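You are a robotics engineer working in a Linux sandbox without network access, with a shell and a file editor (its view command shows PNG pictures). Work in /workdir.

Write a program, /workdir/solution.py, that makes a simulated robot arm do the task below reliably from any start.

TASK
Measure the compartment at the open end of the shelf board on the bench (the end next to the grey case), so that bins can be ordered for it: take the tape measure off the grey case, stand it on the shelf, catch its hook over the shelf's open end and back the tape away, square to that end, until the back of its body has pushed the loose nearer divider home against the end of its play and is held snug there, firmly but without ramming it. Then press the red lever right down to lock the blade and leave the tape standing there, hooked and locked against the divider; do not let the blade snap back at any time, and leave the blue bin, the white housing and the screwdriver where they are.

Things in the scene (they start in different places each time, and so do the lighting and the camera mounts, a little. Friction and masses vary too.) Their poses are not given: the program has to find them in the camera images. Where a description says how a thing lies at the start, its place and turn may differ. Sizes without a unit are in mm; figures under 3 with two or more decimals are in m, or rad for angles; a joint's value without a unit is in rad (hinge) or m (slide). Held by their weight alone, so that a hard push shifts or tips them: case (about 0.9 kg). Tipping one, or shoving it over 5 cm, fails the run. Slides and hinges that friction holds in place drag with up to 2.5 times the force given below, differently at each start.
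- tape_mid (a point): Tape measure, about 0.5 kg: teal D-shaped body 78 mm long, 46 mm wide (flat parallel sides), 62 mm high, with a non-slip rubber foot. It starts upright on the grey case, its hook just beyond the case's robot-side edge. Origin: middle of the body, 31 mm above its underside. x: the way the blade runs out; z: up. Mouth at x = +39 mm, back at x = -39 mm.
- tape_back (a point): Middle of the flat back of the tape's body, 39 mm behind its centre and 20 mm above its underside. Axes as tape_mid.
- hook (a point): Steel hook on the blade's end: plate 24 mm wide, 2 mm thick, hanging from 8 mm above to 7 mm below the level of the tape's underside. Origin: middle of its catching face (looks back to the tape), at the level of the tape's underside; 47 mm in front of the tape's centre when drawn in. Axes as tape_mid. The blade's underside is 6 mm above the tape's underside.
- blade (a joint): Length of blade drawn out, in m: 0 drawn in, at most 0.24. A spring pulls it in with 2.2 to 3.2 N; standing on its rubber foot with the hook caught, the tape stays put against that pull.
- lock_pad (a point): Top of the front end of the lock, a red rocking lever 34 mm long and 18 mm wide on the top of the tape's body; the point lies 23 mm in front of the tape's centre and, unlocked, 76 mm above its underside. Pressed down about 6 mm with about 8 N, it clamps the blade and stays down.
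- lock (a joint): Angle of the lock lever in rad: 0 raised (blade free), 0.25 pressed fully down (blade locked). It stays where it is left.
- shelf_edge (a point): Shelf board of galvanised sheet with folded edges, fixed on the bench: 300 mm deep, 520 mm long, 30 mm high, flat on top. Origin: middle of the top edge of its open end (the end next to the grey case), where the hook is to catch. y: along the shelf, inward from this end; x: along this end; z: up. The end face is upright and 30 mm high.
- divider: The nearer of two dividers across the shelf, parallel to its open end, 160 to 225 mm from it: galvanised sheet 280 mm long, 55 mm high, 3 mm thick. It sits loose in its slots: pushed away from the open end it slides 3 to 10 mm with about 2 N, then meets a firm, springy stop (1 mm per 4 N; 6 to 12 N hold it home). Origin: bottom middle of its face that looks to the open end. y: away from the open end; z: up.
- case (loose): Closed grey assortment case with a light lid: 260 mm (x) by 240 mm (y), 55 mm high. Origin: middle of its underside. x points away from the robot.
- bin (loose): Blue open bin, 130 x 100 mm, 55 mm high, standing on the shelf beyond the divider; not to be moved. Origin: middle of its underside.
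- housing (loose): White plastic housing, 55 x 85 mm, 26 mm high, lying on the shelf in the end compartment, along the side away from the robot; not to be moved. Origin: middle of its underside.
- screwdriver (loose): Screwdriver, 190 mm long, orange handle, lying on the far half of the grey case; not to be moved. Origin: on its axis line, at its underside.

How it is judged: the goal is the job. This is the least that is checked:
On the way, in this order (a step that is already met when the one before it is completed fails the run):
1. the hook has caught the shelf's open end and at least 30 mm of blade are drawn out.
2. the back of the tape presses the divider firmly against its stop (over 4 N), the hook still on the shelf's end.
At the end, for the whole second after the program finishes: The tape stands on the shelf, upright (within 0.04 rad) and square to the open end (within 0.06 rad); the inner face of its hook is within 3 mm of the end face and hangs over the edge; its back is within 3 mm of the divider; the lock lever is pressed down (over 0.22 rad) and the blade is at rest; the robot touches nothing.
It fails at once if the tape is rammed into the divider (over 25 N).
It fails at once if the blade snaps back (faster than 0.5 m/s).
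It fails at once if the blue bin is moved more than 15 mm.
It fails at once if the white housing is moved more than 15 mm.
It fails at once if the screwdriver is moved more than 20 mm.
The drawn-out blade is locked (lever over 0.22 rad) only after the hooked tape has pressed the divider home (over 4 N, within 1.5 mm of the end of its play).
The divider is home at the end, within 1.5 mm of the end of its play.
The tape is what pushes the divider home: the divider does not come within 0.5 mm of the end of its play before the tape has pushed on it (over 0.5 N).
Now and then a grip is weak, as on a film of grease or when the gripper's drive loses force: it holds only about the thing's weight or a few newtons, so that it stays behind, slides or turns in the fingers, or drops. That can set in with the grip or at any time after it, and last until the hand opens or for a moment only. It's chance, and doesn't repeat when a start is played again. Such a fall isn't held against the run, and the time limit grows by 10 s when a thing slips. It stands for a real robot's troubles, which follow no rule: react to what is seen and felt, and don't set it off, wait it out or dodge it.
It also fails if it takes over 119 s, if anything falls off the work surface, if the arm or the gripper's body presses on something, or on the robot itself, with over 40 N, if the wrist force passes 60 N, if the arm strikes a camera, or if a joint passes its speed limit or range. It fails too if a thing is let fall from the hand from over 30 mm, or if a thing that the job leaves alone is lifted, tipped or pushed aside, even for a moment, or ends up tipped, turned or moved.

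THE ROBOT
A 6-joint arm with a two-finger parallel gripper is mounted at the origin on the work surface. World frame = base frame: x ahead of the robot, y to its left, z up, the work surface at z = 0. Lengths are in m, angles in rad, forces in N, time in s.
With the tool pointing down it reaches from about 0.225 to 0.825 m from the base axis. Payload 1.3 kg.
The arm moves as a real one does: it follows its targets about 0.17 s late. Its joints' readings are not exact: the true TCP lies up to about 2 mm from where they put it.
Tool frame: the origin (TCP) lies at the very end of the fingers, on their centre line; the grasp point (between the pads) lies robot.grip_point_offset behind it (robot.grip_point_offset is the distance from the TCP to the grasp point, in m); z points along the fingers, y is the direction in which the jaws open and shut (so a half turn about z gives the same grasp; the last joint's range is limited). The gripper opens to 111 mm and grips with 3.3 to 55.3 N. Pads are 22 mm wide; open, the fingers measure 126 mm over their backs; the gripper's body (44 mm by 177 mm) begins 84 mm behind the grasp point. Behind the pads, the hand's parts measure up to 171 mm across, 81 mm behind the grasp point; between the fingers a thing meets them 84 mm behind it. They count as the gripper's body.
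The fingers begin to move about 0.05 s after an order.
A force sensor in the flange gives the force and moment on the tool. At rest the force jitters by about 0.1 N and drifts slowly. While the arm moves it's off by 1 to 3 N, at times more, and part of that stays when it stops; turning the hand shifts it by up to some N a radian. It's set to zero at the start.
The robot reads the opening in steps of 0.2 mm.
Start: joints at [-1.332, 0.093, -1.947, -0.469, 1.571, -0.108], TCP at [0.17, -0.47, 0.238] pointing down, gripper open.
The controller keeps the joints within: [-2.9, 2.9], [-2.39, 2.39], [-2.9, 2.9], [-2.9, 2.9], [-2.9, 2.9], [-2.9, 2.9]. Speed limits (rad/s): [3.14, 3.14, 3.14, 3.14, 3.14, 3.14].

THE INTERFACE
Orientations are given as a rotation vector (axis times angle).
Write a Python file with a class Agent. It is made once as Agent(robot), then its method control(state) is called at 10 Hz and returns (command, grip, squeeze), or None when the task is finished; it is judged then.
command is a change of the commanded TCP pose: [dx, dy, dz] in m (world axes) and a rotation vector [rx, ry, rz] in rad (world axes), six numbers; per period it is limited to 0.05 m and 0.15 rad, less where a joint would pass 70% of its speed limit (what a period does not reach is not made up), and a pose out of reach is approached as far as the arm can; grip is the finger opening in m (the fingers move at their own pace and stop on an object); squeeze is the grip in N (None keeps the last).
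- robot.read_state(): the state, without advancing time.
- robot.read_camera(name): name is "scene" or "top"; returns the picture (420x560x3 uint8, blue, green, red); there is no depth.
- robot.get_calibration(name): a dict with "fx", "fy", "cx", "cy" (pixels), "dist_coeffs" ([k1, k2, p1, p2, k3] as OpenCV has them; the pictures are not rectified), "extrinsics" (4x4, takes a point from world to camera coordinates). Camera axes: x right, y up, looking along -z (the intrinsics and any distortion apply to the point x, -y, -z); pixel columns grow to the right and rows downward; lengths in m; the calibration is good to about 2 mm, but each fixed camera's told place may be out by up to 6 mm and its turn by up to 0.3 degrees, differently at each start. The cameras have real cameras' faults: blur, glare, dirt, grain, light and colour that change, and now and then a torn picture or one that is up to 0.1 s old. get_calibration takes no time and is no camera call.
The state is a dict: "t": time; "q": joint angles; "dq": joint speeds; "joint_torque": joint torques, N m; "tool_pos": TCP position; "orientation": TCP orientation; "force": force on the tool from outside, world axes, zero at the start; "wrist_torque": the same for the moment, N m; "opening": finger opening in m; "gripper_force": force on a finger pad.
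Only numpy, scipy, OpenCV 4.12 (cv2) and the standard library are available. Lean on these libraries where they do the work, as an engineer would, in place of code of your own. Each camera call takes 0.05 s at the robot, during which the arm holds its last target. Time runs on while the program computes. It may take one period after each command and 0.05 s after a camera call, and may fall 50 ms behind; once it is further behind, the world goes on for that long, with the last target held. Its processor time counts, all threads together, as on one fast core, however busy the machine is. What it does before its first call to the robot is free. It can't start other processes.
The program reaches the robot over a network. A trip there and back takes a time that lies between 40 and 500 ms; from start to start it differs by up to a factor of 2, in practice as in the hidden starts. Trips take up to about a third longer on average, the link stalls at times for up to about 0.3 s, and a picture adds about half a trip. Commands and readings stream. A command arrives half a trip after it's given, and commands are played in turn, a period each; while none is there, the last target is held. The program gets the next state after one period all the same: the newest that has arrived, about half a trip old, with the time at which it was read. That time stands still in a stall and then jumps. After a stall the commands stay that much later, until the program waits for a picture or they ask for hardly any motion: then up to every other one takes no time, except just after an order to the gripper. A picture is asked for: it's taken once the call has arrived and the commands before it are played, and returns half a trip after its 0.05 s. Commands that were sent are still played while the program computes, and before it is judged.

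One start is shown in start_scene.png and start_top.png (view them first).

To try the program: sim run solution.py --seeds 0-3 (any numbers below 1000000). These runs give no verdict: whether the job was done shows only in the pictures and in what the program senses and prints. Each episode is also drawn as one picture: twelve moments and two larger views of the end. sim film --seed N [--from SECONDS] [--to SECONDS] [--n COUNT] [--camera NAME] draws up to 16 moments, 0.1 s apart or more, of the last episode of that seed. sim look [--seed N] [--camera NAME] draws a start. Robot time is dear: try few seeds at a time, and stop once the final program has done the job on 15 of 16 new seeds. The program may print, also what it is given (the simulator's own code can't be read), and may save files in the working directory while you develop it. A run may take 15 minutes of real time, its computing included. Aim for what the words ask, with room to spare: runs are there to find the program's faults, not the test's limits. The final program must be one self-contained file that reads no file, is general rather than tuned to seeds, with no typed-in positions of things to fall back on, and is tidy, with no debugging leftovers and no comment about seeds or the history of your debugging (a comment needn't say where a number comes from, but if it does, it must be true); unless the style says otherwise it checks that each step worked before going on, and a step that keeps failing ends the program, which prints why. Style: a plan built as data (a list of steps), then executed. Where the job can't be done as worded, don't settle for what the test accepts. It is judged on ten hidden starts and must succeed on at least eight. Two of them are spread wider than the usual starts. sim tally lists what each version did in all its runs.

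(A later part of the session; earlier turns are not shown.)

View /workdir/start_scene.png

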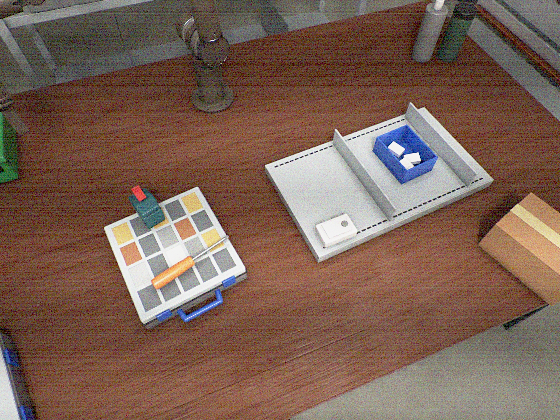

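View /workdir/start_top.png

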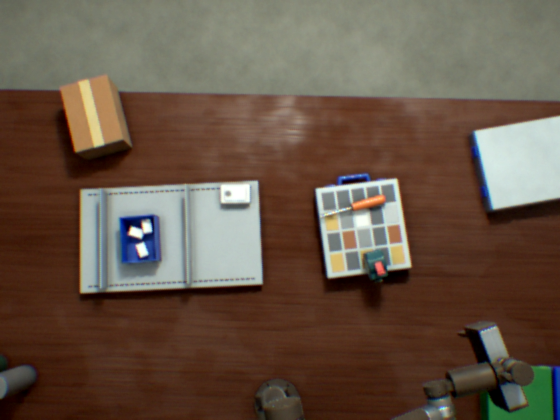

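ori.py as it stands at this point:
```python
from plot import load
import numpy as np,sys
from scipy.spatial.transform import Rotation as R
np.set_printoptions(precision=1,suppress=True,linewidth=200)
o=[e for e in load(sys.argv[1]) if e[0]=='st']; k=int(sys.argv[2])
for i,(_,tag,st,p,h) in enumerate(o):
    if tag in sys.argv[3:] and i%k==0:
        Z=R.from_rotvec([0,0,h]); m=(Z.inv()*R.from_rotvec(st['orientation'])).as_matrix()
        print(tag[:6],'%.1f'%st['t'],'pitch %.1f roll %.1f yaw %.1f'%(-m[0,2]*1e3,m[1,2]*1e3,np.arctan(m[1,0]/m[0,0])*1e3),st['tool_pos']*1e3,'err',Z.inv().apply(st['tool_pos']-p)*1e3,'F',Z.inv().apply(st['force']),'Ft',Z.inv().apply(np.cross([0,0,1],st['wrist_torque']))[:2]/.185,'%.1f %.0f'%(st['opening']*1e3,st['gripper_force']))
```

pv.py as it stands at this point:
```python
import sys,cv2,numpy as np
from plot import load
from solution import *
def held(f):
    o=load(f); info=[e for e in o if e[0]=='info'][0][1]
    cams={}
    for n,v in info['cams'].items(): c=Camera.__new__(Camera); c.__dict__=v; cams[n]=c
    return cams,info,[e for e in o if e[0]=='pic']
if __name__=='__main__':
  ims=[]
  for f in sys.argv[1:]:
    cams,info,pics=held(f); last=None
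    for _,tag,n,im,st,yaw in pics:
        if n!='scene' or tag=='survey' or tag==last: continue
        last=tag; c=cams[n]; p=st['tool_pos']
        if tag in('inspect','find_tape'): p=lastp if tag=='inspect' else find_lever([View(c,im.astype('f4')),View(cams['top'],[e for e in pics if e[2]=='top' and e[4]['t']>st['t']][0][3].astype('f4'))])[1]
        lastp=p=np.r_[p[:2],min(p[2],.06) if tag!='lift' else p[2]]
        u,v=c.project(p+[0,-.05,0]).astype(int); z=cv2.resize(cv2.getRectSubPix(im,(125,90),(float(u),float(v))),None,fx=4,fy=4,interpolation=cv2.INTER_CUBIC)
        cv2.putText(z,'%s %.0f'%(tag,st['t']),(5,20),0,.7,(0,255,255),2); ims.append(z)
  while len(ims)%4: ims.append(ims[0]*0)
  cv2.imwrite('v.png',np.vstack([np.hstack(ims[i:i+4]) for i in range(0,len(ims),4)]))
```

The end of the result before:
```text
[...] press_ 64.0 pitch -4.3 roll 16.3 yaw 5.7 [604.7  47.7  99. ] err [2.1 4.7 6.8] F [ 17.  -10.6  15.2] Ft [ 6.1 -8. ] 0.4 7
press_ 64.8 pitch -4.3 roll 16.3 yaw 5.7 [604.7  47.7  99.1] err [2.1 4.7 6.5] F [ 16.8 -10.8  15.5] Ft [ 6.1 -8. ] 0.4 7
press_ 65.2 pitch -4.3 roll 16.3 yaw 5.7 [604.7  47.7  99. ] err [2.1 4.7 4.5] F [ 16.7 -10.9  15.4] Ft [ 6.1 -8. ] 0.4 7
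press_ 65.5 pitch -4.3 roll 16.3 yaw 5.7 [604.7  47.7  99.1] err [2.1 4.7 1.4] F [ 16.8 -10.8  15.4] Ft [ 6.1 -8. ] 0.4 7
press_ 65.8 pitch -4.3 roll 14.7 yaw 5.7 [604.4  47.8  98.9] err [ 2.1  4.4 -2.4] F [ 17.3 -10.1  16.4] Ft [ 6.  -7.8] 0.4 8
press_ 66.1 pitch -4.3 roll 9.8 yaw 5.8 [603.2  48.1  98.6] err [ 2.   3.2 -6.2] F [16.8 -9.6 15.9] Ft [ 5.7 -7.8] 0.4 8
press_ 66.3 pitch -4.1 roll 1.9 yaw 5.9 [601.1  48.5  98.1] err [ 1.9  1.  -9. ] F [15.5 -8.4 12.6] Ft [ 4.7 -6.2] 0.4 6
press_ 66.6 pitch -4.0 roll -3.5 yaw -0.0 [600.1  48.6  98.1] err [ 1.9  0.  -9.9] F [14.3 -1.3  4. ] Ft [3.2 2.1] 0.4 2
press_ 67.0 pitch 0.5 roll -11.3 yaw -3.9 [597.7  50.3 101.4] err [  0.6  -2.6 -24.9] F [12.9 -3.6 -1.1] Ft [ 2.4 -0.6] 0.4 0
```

View /workdir/pics/film_28_0.png

```bash
cd /workdir; python3 ori.py log/d_9621.pkl 3 carry stand hover catch_hook;  python3 pv.py log/d_9621.pkl
```

View /workdir/v.png

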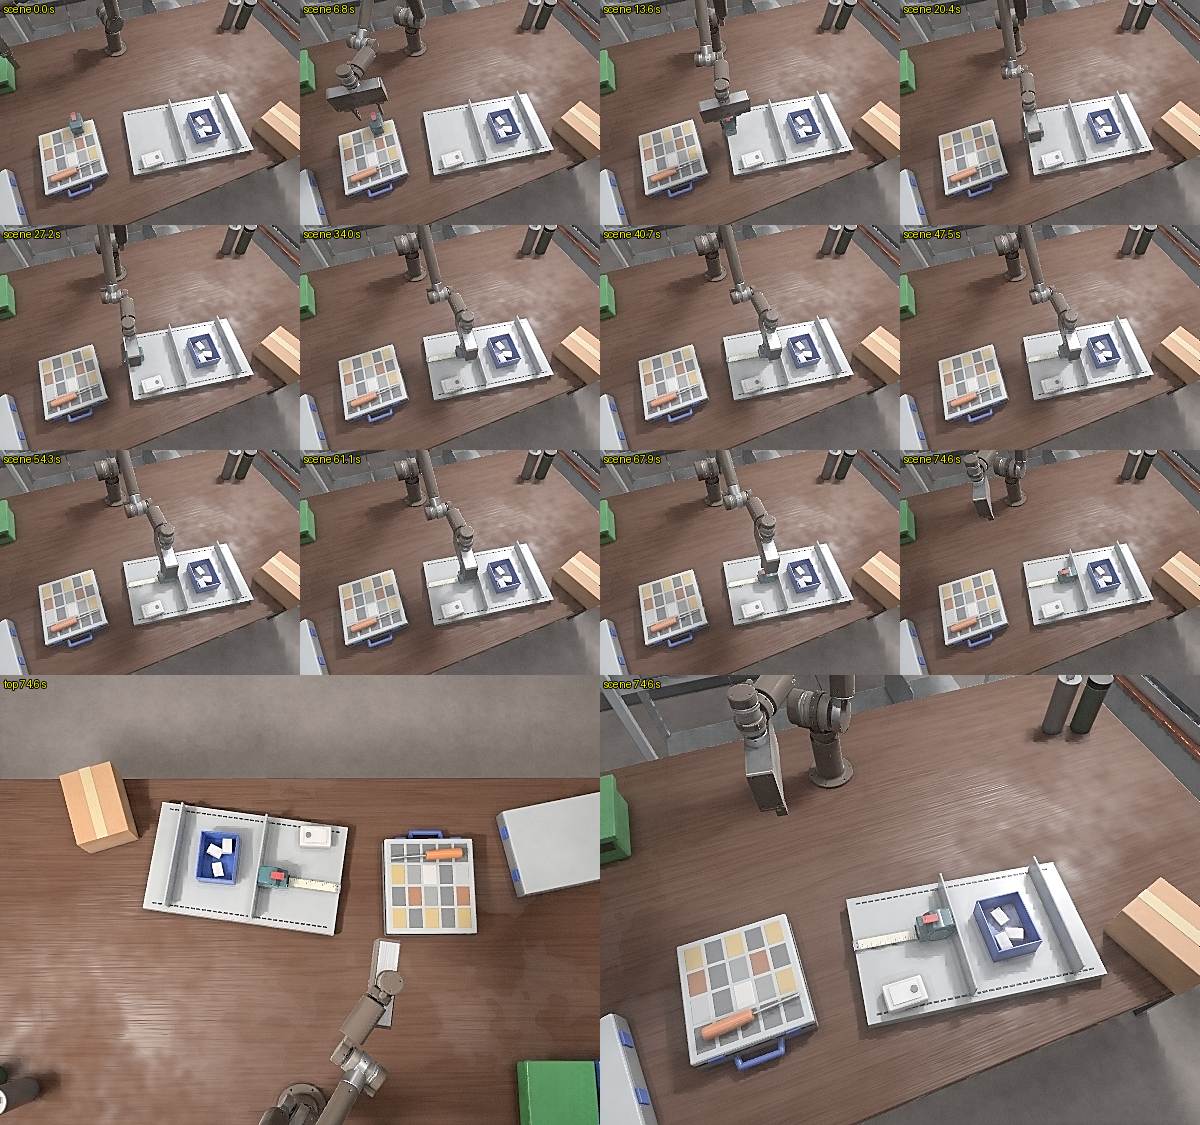

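```text
carry 11.2 pitch 0.2 roll -1.1 yaw -0.2 [ 466.  -293.5   99.9] err [ 0.9  1.9 -0.1] F [ 7.7  3.5 -6.8] Ft [1.6 0.7] 45.7 45
carry 12.1 pitch 0.5 roll -1.0 yaw -0.0 [ 466.1 -293.6  100. ] err [13.6 32.8 -0. ] F [ 7.8  3.5 -7.1] Ft [1.6 0.7] 45.7 45
carry 12.4 pitch -0.6 roll 2.1 yaw -6.0 [ 467.6 -291.2  100.4] err [36.3 88.2  0.4] F [ 9.   4.8 -7.1] Ft [2.3 1.9] 45.7 45
carry 12.7 pitch 3.6 roll 0.5 yaw -1.2 [ 486.3 -259.6  101.9] err [ 47.4 120.5   1.9] F [ 7.8  3.9 -6. ] Ft [1.6 0.7] 45.7 45
carry 13.0 pitch 4.0 roll -1.0 yaw 1.4 [ 511.3 -205.9  101.9] err [ 47.7 115.6   1.9] F [ 6.7  3.7 -5.6] Ft [1.3 0.5] 45.7 45
carry 13.2 pitch 11.8 roll 0.4 yaw 4.1 [ 536.9 -155.   105.5] err [34.2 81.9  5.5] F [ 7.9  3.9 -6.6] Ft [1.7 0.8] 45.7 45
carry 13.6 pitch 12.5 roll -10.4 yaw -80.3 [567.8 -90.  104.8] err [ 9.9 13.7  4.8] F [ 6.7  2.3 -6.1] Ft [ 1.1 -0.1] 45.7 45
carry 13.9 pitch 2.8 roll -1.7 yaw -335.3 [577.1 -76.1 100.7] err [ 0.4 -0.1  0.7] F [ 8.9  0.5 -5.7] Ft [1.6 0.1] 45.7 45
carry 14.2 pitch -1.9 roll 2.5 yaw -591.2 [577.4 -77.4 100.1] err [0.9 0.9 0.1] F [ 8.3 -1.9 -5.8] Ft [ 1.7 -0.5] 45.7 45
carry 14.5 pitch -6.5 roll 2.9 yaw -710.7 [577.2 -78.3 100.1] err [2.  0.9 0.1] F [ 8.8 -4.5 -5. ] Ft [ 1.7 -0.9] 45.7 45
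carry 14.8 pitch -7.2 roll 0.6 yaw -719.5 [577.2 -78.3 100.1] err [2.2 0.3 0.1] F [ 9.2 -6.2 -6.2] Ft [ 1.7 -1.2] 45.7 45
carry 15.1 pitch -7.8 roll -0.8 yaw -507.9 [577.2 -78.5 100.1] err [ 2.4 -0.   0.1] F [11.5 -6.9 -4.9] Ft [ 2.  -1.3] 45.7 45
carry 15.4 pitch -9.9 roll -1.3 yaw -181.2 [577.1 -78.9 100.1] err [ 2.8 -0.1  0.1] F [13.2 -5.9 -6.1] Ft [ 2.4 -1.1] 45.7 45
carry 15.7 pitch -9.9 roll -1.4 yaw -19.4 [577.1 -78.9 100.1] err [ 2.8 -0.1  0.1] F [12.6 -3.8 -6.2] Ft [ 2.3 -0.6] 45.7 45
carry 16.0 pitch -3.5 roll -1.1 yaw 0.2 [577.4 -77.4 100. ] err [1.3 0.1 0. ] F [12.7 -4.5 -6.1] Ft [ 2.5 -0.9] 45.7 45
carry 16.3 pitch -0.2 roll -1.0 yaw 1.4 [577.7 -76.1 100. ] err [-0.1  0.1  0. ] F [13.5 -4.6 -5.7] Ft [ 2.5 -0.8] 45.7 45
stand 16.6 pitch 0.3 roll -1.0 yaw 0.6 [577.7 -76.  100. ] err [-0.2  0.1  9.7] F [13.2 -4.3 -5.6] Ft [ 2.5 -0.8] 45.7 45
stand 16.9 pitch 0.6 roll -0.9 yaw 0.2 [577.8 -75.9 100. ] err [-0.3  0.2 30.7] F [12.9 -4.3 -5.6] Ft [ 2.5 -0.9] 45.7 45
stand 17.2 pitch 0.1 roll 6.0 yaw 0.1 [581.2 -76.7  93.5] err [ 0.   3.6 39.4] F [12.9 -3.6 -5.5] Ft [ 2.5 -0.4] 45.7 45
stand 17.5 pitch 0.5 roll 0.0 yaw 0.2 [578.6 -76.1  71.7] err [-0.2  1.  20. ] F [13.5 -4.2 -6.5] Ft [ 2.7 -0.8] 45.7 45
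stand 17.8 pitch 0.6 roll -1.3 yaw -0.7 [577.8 -75.9  55.3] err [-0.2  0.2  8. ] F [12.5 -4.5 -5.5] Ft [ 2.6 -0.9] 45.9 8
stand 18.1 pitch 0.7 roll -0.1 yaw -0.7 [578.  -75.9  51.8] err [-0.3  0.4  6. ] F [12.9 -3.9 -5.4] Ft [ 2.4 -0.7] 45.9 8
stand 18.3 pitch 0.9 roll -0.8 yaw -0.7 [577.8 -75.9  48.6] err [-0.3  0.2  5.1] F [14.  -3.8 -5.6] Ft [ 2.6 -0.7] 45.9 8
stand 18.7 pitch 0.3 roll 1.8 yaw 0.7 [578.4 -76.1  47.1] err [-0.2  0.8  5.1] F [13.2 -8.1  1.3] Ft [ 2.3 -5.8] 45.9 3
stand 19.0 pitch -0.4 roll 3.3 yaw 0.8 [578.5 -76.1  45.8] err [-0.2  1.   3.8] F [ 14.1 -10.4   4.6] Ft [ 2.5 -8.2] 45.9 3
stand 19.2 pitch -0.3 roll 3.3 yaw 0.7 [578.5 -76.1  44.4] err [-0.2  1.   2.4] F [ 12.4 -10.4   5.1] Ft [ 2.3 -8.1] 45.9 3
stand 19.6 pitch -0.4 roll 3.4 yaw 0.8 [578.5 -76.1  44.2] err [-0.2  1.   2.2] F [ 12.9 -10.5   4.6] Ft [ 2.3 -8.4] 45.9 3
stand 19.9 pitch -0.4 roll 3.4 yaw 0.8 [578.6 -76.1  44.2] err [-0.2  1.   2.2] F [ 12.7 -10.3   4.5] Ft [ 2.4 -8.3] 45.7 45
hover 20.2 pitch -0.4 roll 3.4 yaw 0.8 [578.5 -76.1  44.2] err [-0.2  1.   1.8] F [ 12.6 -10.1   4.6] Ft [ 2.3 -8.4] 45.7 45
hover 21.1 pitch -0.4 roll 3.4 yaw 0.8 [578.6 -76.1  44.2] err [-0.2  1.  -1.6] F [ 12.9 -10.3   4.8] Ft [ 2.3 -8.4] 45.7 45
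hover 21.4 pitch -0.0 roll 3.4 yaw 0.8 [578.6 -76.1  44.2] err [-0.2  1.  -2. ] F [ 13.  -10.4   4.7] Ft [ 2.7 -8.4] 45.7 45
hover 21.7 pitch 4.3 roll 2.0 yaw 0.5 [578.6 -76.1  44.2] err [-0.2  1.  -2. ] F [13.2 -6.8  3.6] Ft [ 4.  -3.5] 45.7 45
hover 22.0 pitch 12.1 roll -1.2 yaw 1.4 [577.9 -76.2  44.5] err [-0.   0.4 -1.7] F [12.9 -1.2 -0.8] Ft [3.3 3.4] 45.7 45
hover 22.1 pitch 12.4 roll -3.7 yaw 0.2 [577.2 -76.   44.6] err [-0.  -0.4 -1.6] F [12.9 -2.1 -2.6] Ft [3.2 2.4] 45.7 45
hover 22.6 pitch 12.1 roll -6.2 yaw -1.1 [576.3 -75.9  44.7] err [-0.  -1.3 -1.5] F [12.6 -2.7 -4.4] Ft [2.7 0.8] 45.7 45
hover 22.9 pitch 11.6 roll -7.0 yaw -1.3 [576.  -75.9  44.7] err [ 0.  -1.6 -1.5] F [12.4 -3.2 -5.2] Ft [2.4 0.2] 45.7 45
hover 23.2 pitch 11.3 roll -7.5 yaw -1.4 [575.8 -75.9  44.8] err [ 0.1 -1.8 -1.5] F [12.9 -3.7 -5.3] Ft [ 2.5 -0.1] 45.7 45
hover 23.5 pitch 11.2 roll -7.7 yaw -1.5 [575.7 -76.   44.8] err [ 0.1 -1.9 -1.5] F [12.7 -3.4 -5.6] Ft [ 2.5 -0.2] 45.7 45
hover 23.8 pitch 11.2 roll -7.7 yaw -1.5 [575.7 -76.   44.8] err [ 0.1 -1.9 -1.5] F [12.7 -3.6 -5.4] Ft [ 2.5 -0.2] 45.7 45
hover 24.1 pitch 11.2 roll -7.7 yaw -1.5 [575.7 -76.   44.8] err [ 0.1 -1.9 -1.5] F [12.9 -3.6 -5.7] Ft [ 2.5 -0.2] 45.7 45
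hover 24.4 pitch 11.2 roll -7.7 yaw -1.5 [575.7 -76.   44.8] err [ 0.1 -1.9 -1.5] F [12.7 -3.7 -5.8] Ft [ 2.5 -0.2] 45.7 45
hover 24.7 pitch 11.2 roll -7.7 yaw -1.5 [575.7 -76.   44.8] err [ 0.1 -1.9 -1.5] F [12.7 -3.6 -5.5] Ft [ 2.5 -0.2] 45.7 45
hover 25.0 pitch 11.2 roll -7.7 yaw -1.5 [575.7 -76.   44.8] err [ 0.1 -1.9 -1.5] F [12.8 -3.6 -5.4] Ft [ 2.5 -0.2] 45.7 45
hover 25.2 pitch 11.2 roll -7.7 yaw -1.5 [575.7 -76.   44.8] err [ 0.1 -1.9 -1.5] F [12.9 -3.7 -5.3] Ft [ 2.5 -0.2] 45.7 45
hover 25.6 pitch 11.2 roll -7.7 yaw -1.5 [575.7 -76.   44.8] err [ 0.1 -1.9 -1.5] F [12.7 -3.7 -5.4] Ft [ 2.5 -0.2] 45.7 45
hover 25.8 pitch 11.2 roll -7.7 yaw -1.5 [575.7 -76.   44.8] err [ 0.1 -1.9 -1.5] F [12.5 -3.4 -5.4] Ft [ 2.5 -0.2] 45.7 45
hover 26.2 pitch 11.2 roll -7.7 yaw -1.5 [575.7 -76.   44.8] err [ 0.1 -1.9 -1.5] F [12.8 -3.6 -5.6] Ft [ 2.5 -0.2] 45.7 45
catch_ 26.5 pitch 11.2 roll -7.7 yaw -1.5 [575.7 -76.   44.8] err [ 2.2 -1.9 -1.5] F [12.8 -3.8 -5.2] Ft [ 2.5 -0.2] 45.7 45
catch_ 26.7 pitch 11.2 roll -7.7 yaw -1.5 [575.7 -76.   44.8] err [ 8.1 -2.  -1.5] F [12.8 -3.5 -5.3] Ft [ 2.5 -0.3] 45.7 45
catch_ 26.9 pitch 10.3 roll -7.9 yaw -2.3 [575.7 -75.9  44.7] err [17.1 -2.2 -1.5] F [13.4 -3.7 -5.7] Ft [ 2.8 -0.3] 45.7 45
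catch_ 27.4 pitch 11.2 roll -5.6 yaw 0.4 [577.2 -68.   45. ] err [19.9 -2.1 -1.2] F [13.8 -4.4 -6.4] Ft [ 2.7 -0.7] 45.7 45
catch_ 27.7 pitch 8.6 roll -4.0 yaw -4.4 [578.3 -63.4  45.4] err [26.6 -1.8 -0.8] F [14.9 -4.8 -6.3] Ft [ 3.6 -0.8] 45.7 45
catch_ 28.0 pitch 7.8 roll -1.0 yaw -11.3 [581.4 -51.6  46.7] err [25.  -0.7  0.5] F [16.5 -5.8 -6.9] Ft [ 5.4 -2. ] 45.7 45
catch_ 28.2 pitch 9.9 roll 2.4 yaw -3.6 [584.1 -40.6  47.9] err [21.8  0.2  1.7] F [16.  -5.4 -7.8] Ft [ 5.3 -1.9] 45.7 45
catch_ 28.4 pitch 10.4 roll 4.7 yaw -1.7 [585.7 -34.1  48.8] err [19.8  0.8  2.6] F [15.8 -5.6 -6.7] Ft [ 5.2 -1.7] 45.7 45
catch_ 28.9 pitch 10.4 roll 3.6 yaw 1.0 [588.5 -20.4  47.8] err [6.7 1.4 1.5] F [16.5 -4.4 -4.8] Ft [ 5.9 -0.6] 45.7 45
catch_ 29.2 pitch 10.3 roll 0.3 yaw 3.8 [588.2 -15.8  46.6] err [2.2 0.5 0.3] F [16.8 -3.2 -4.7] Ft [ 6.1 -0.3] 45.7 45
catch_ 29.4 pitch 10.6 roll -0.6 yaw 4.7 [588.3 -13.4  46.3] err [-0.1  0.2  0.1] F [15.8 -4.  -5.5] Ft [ 5.9 -0.3] 45.7 45
```

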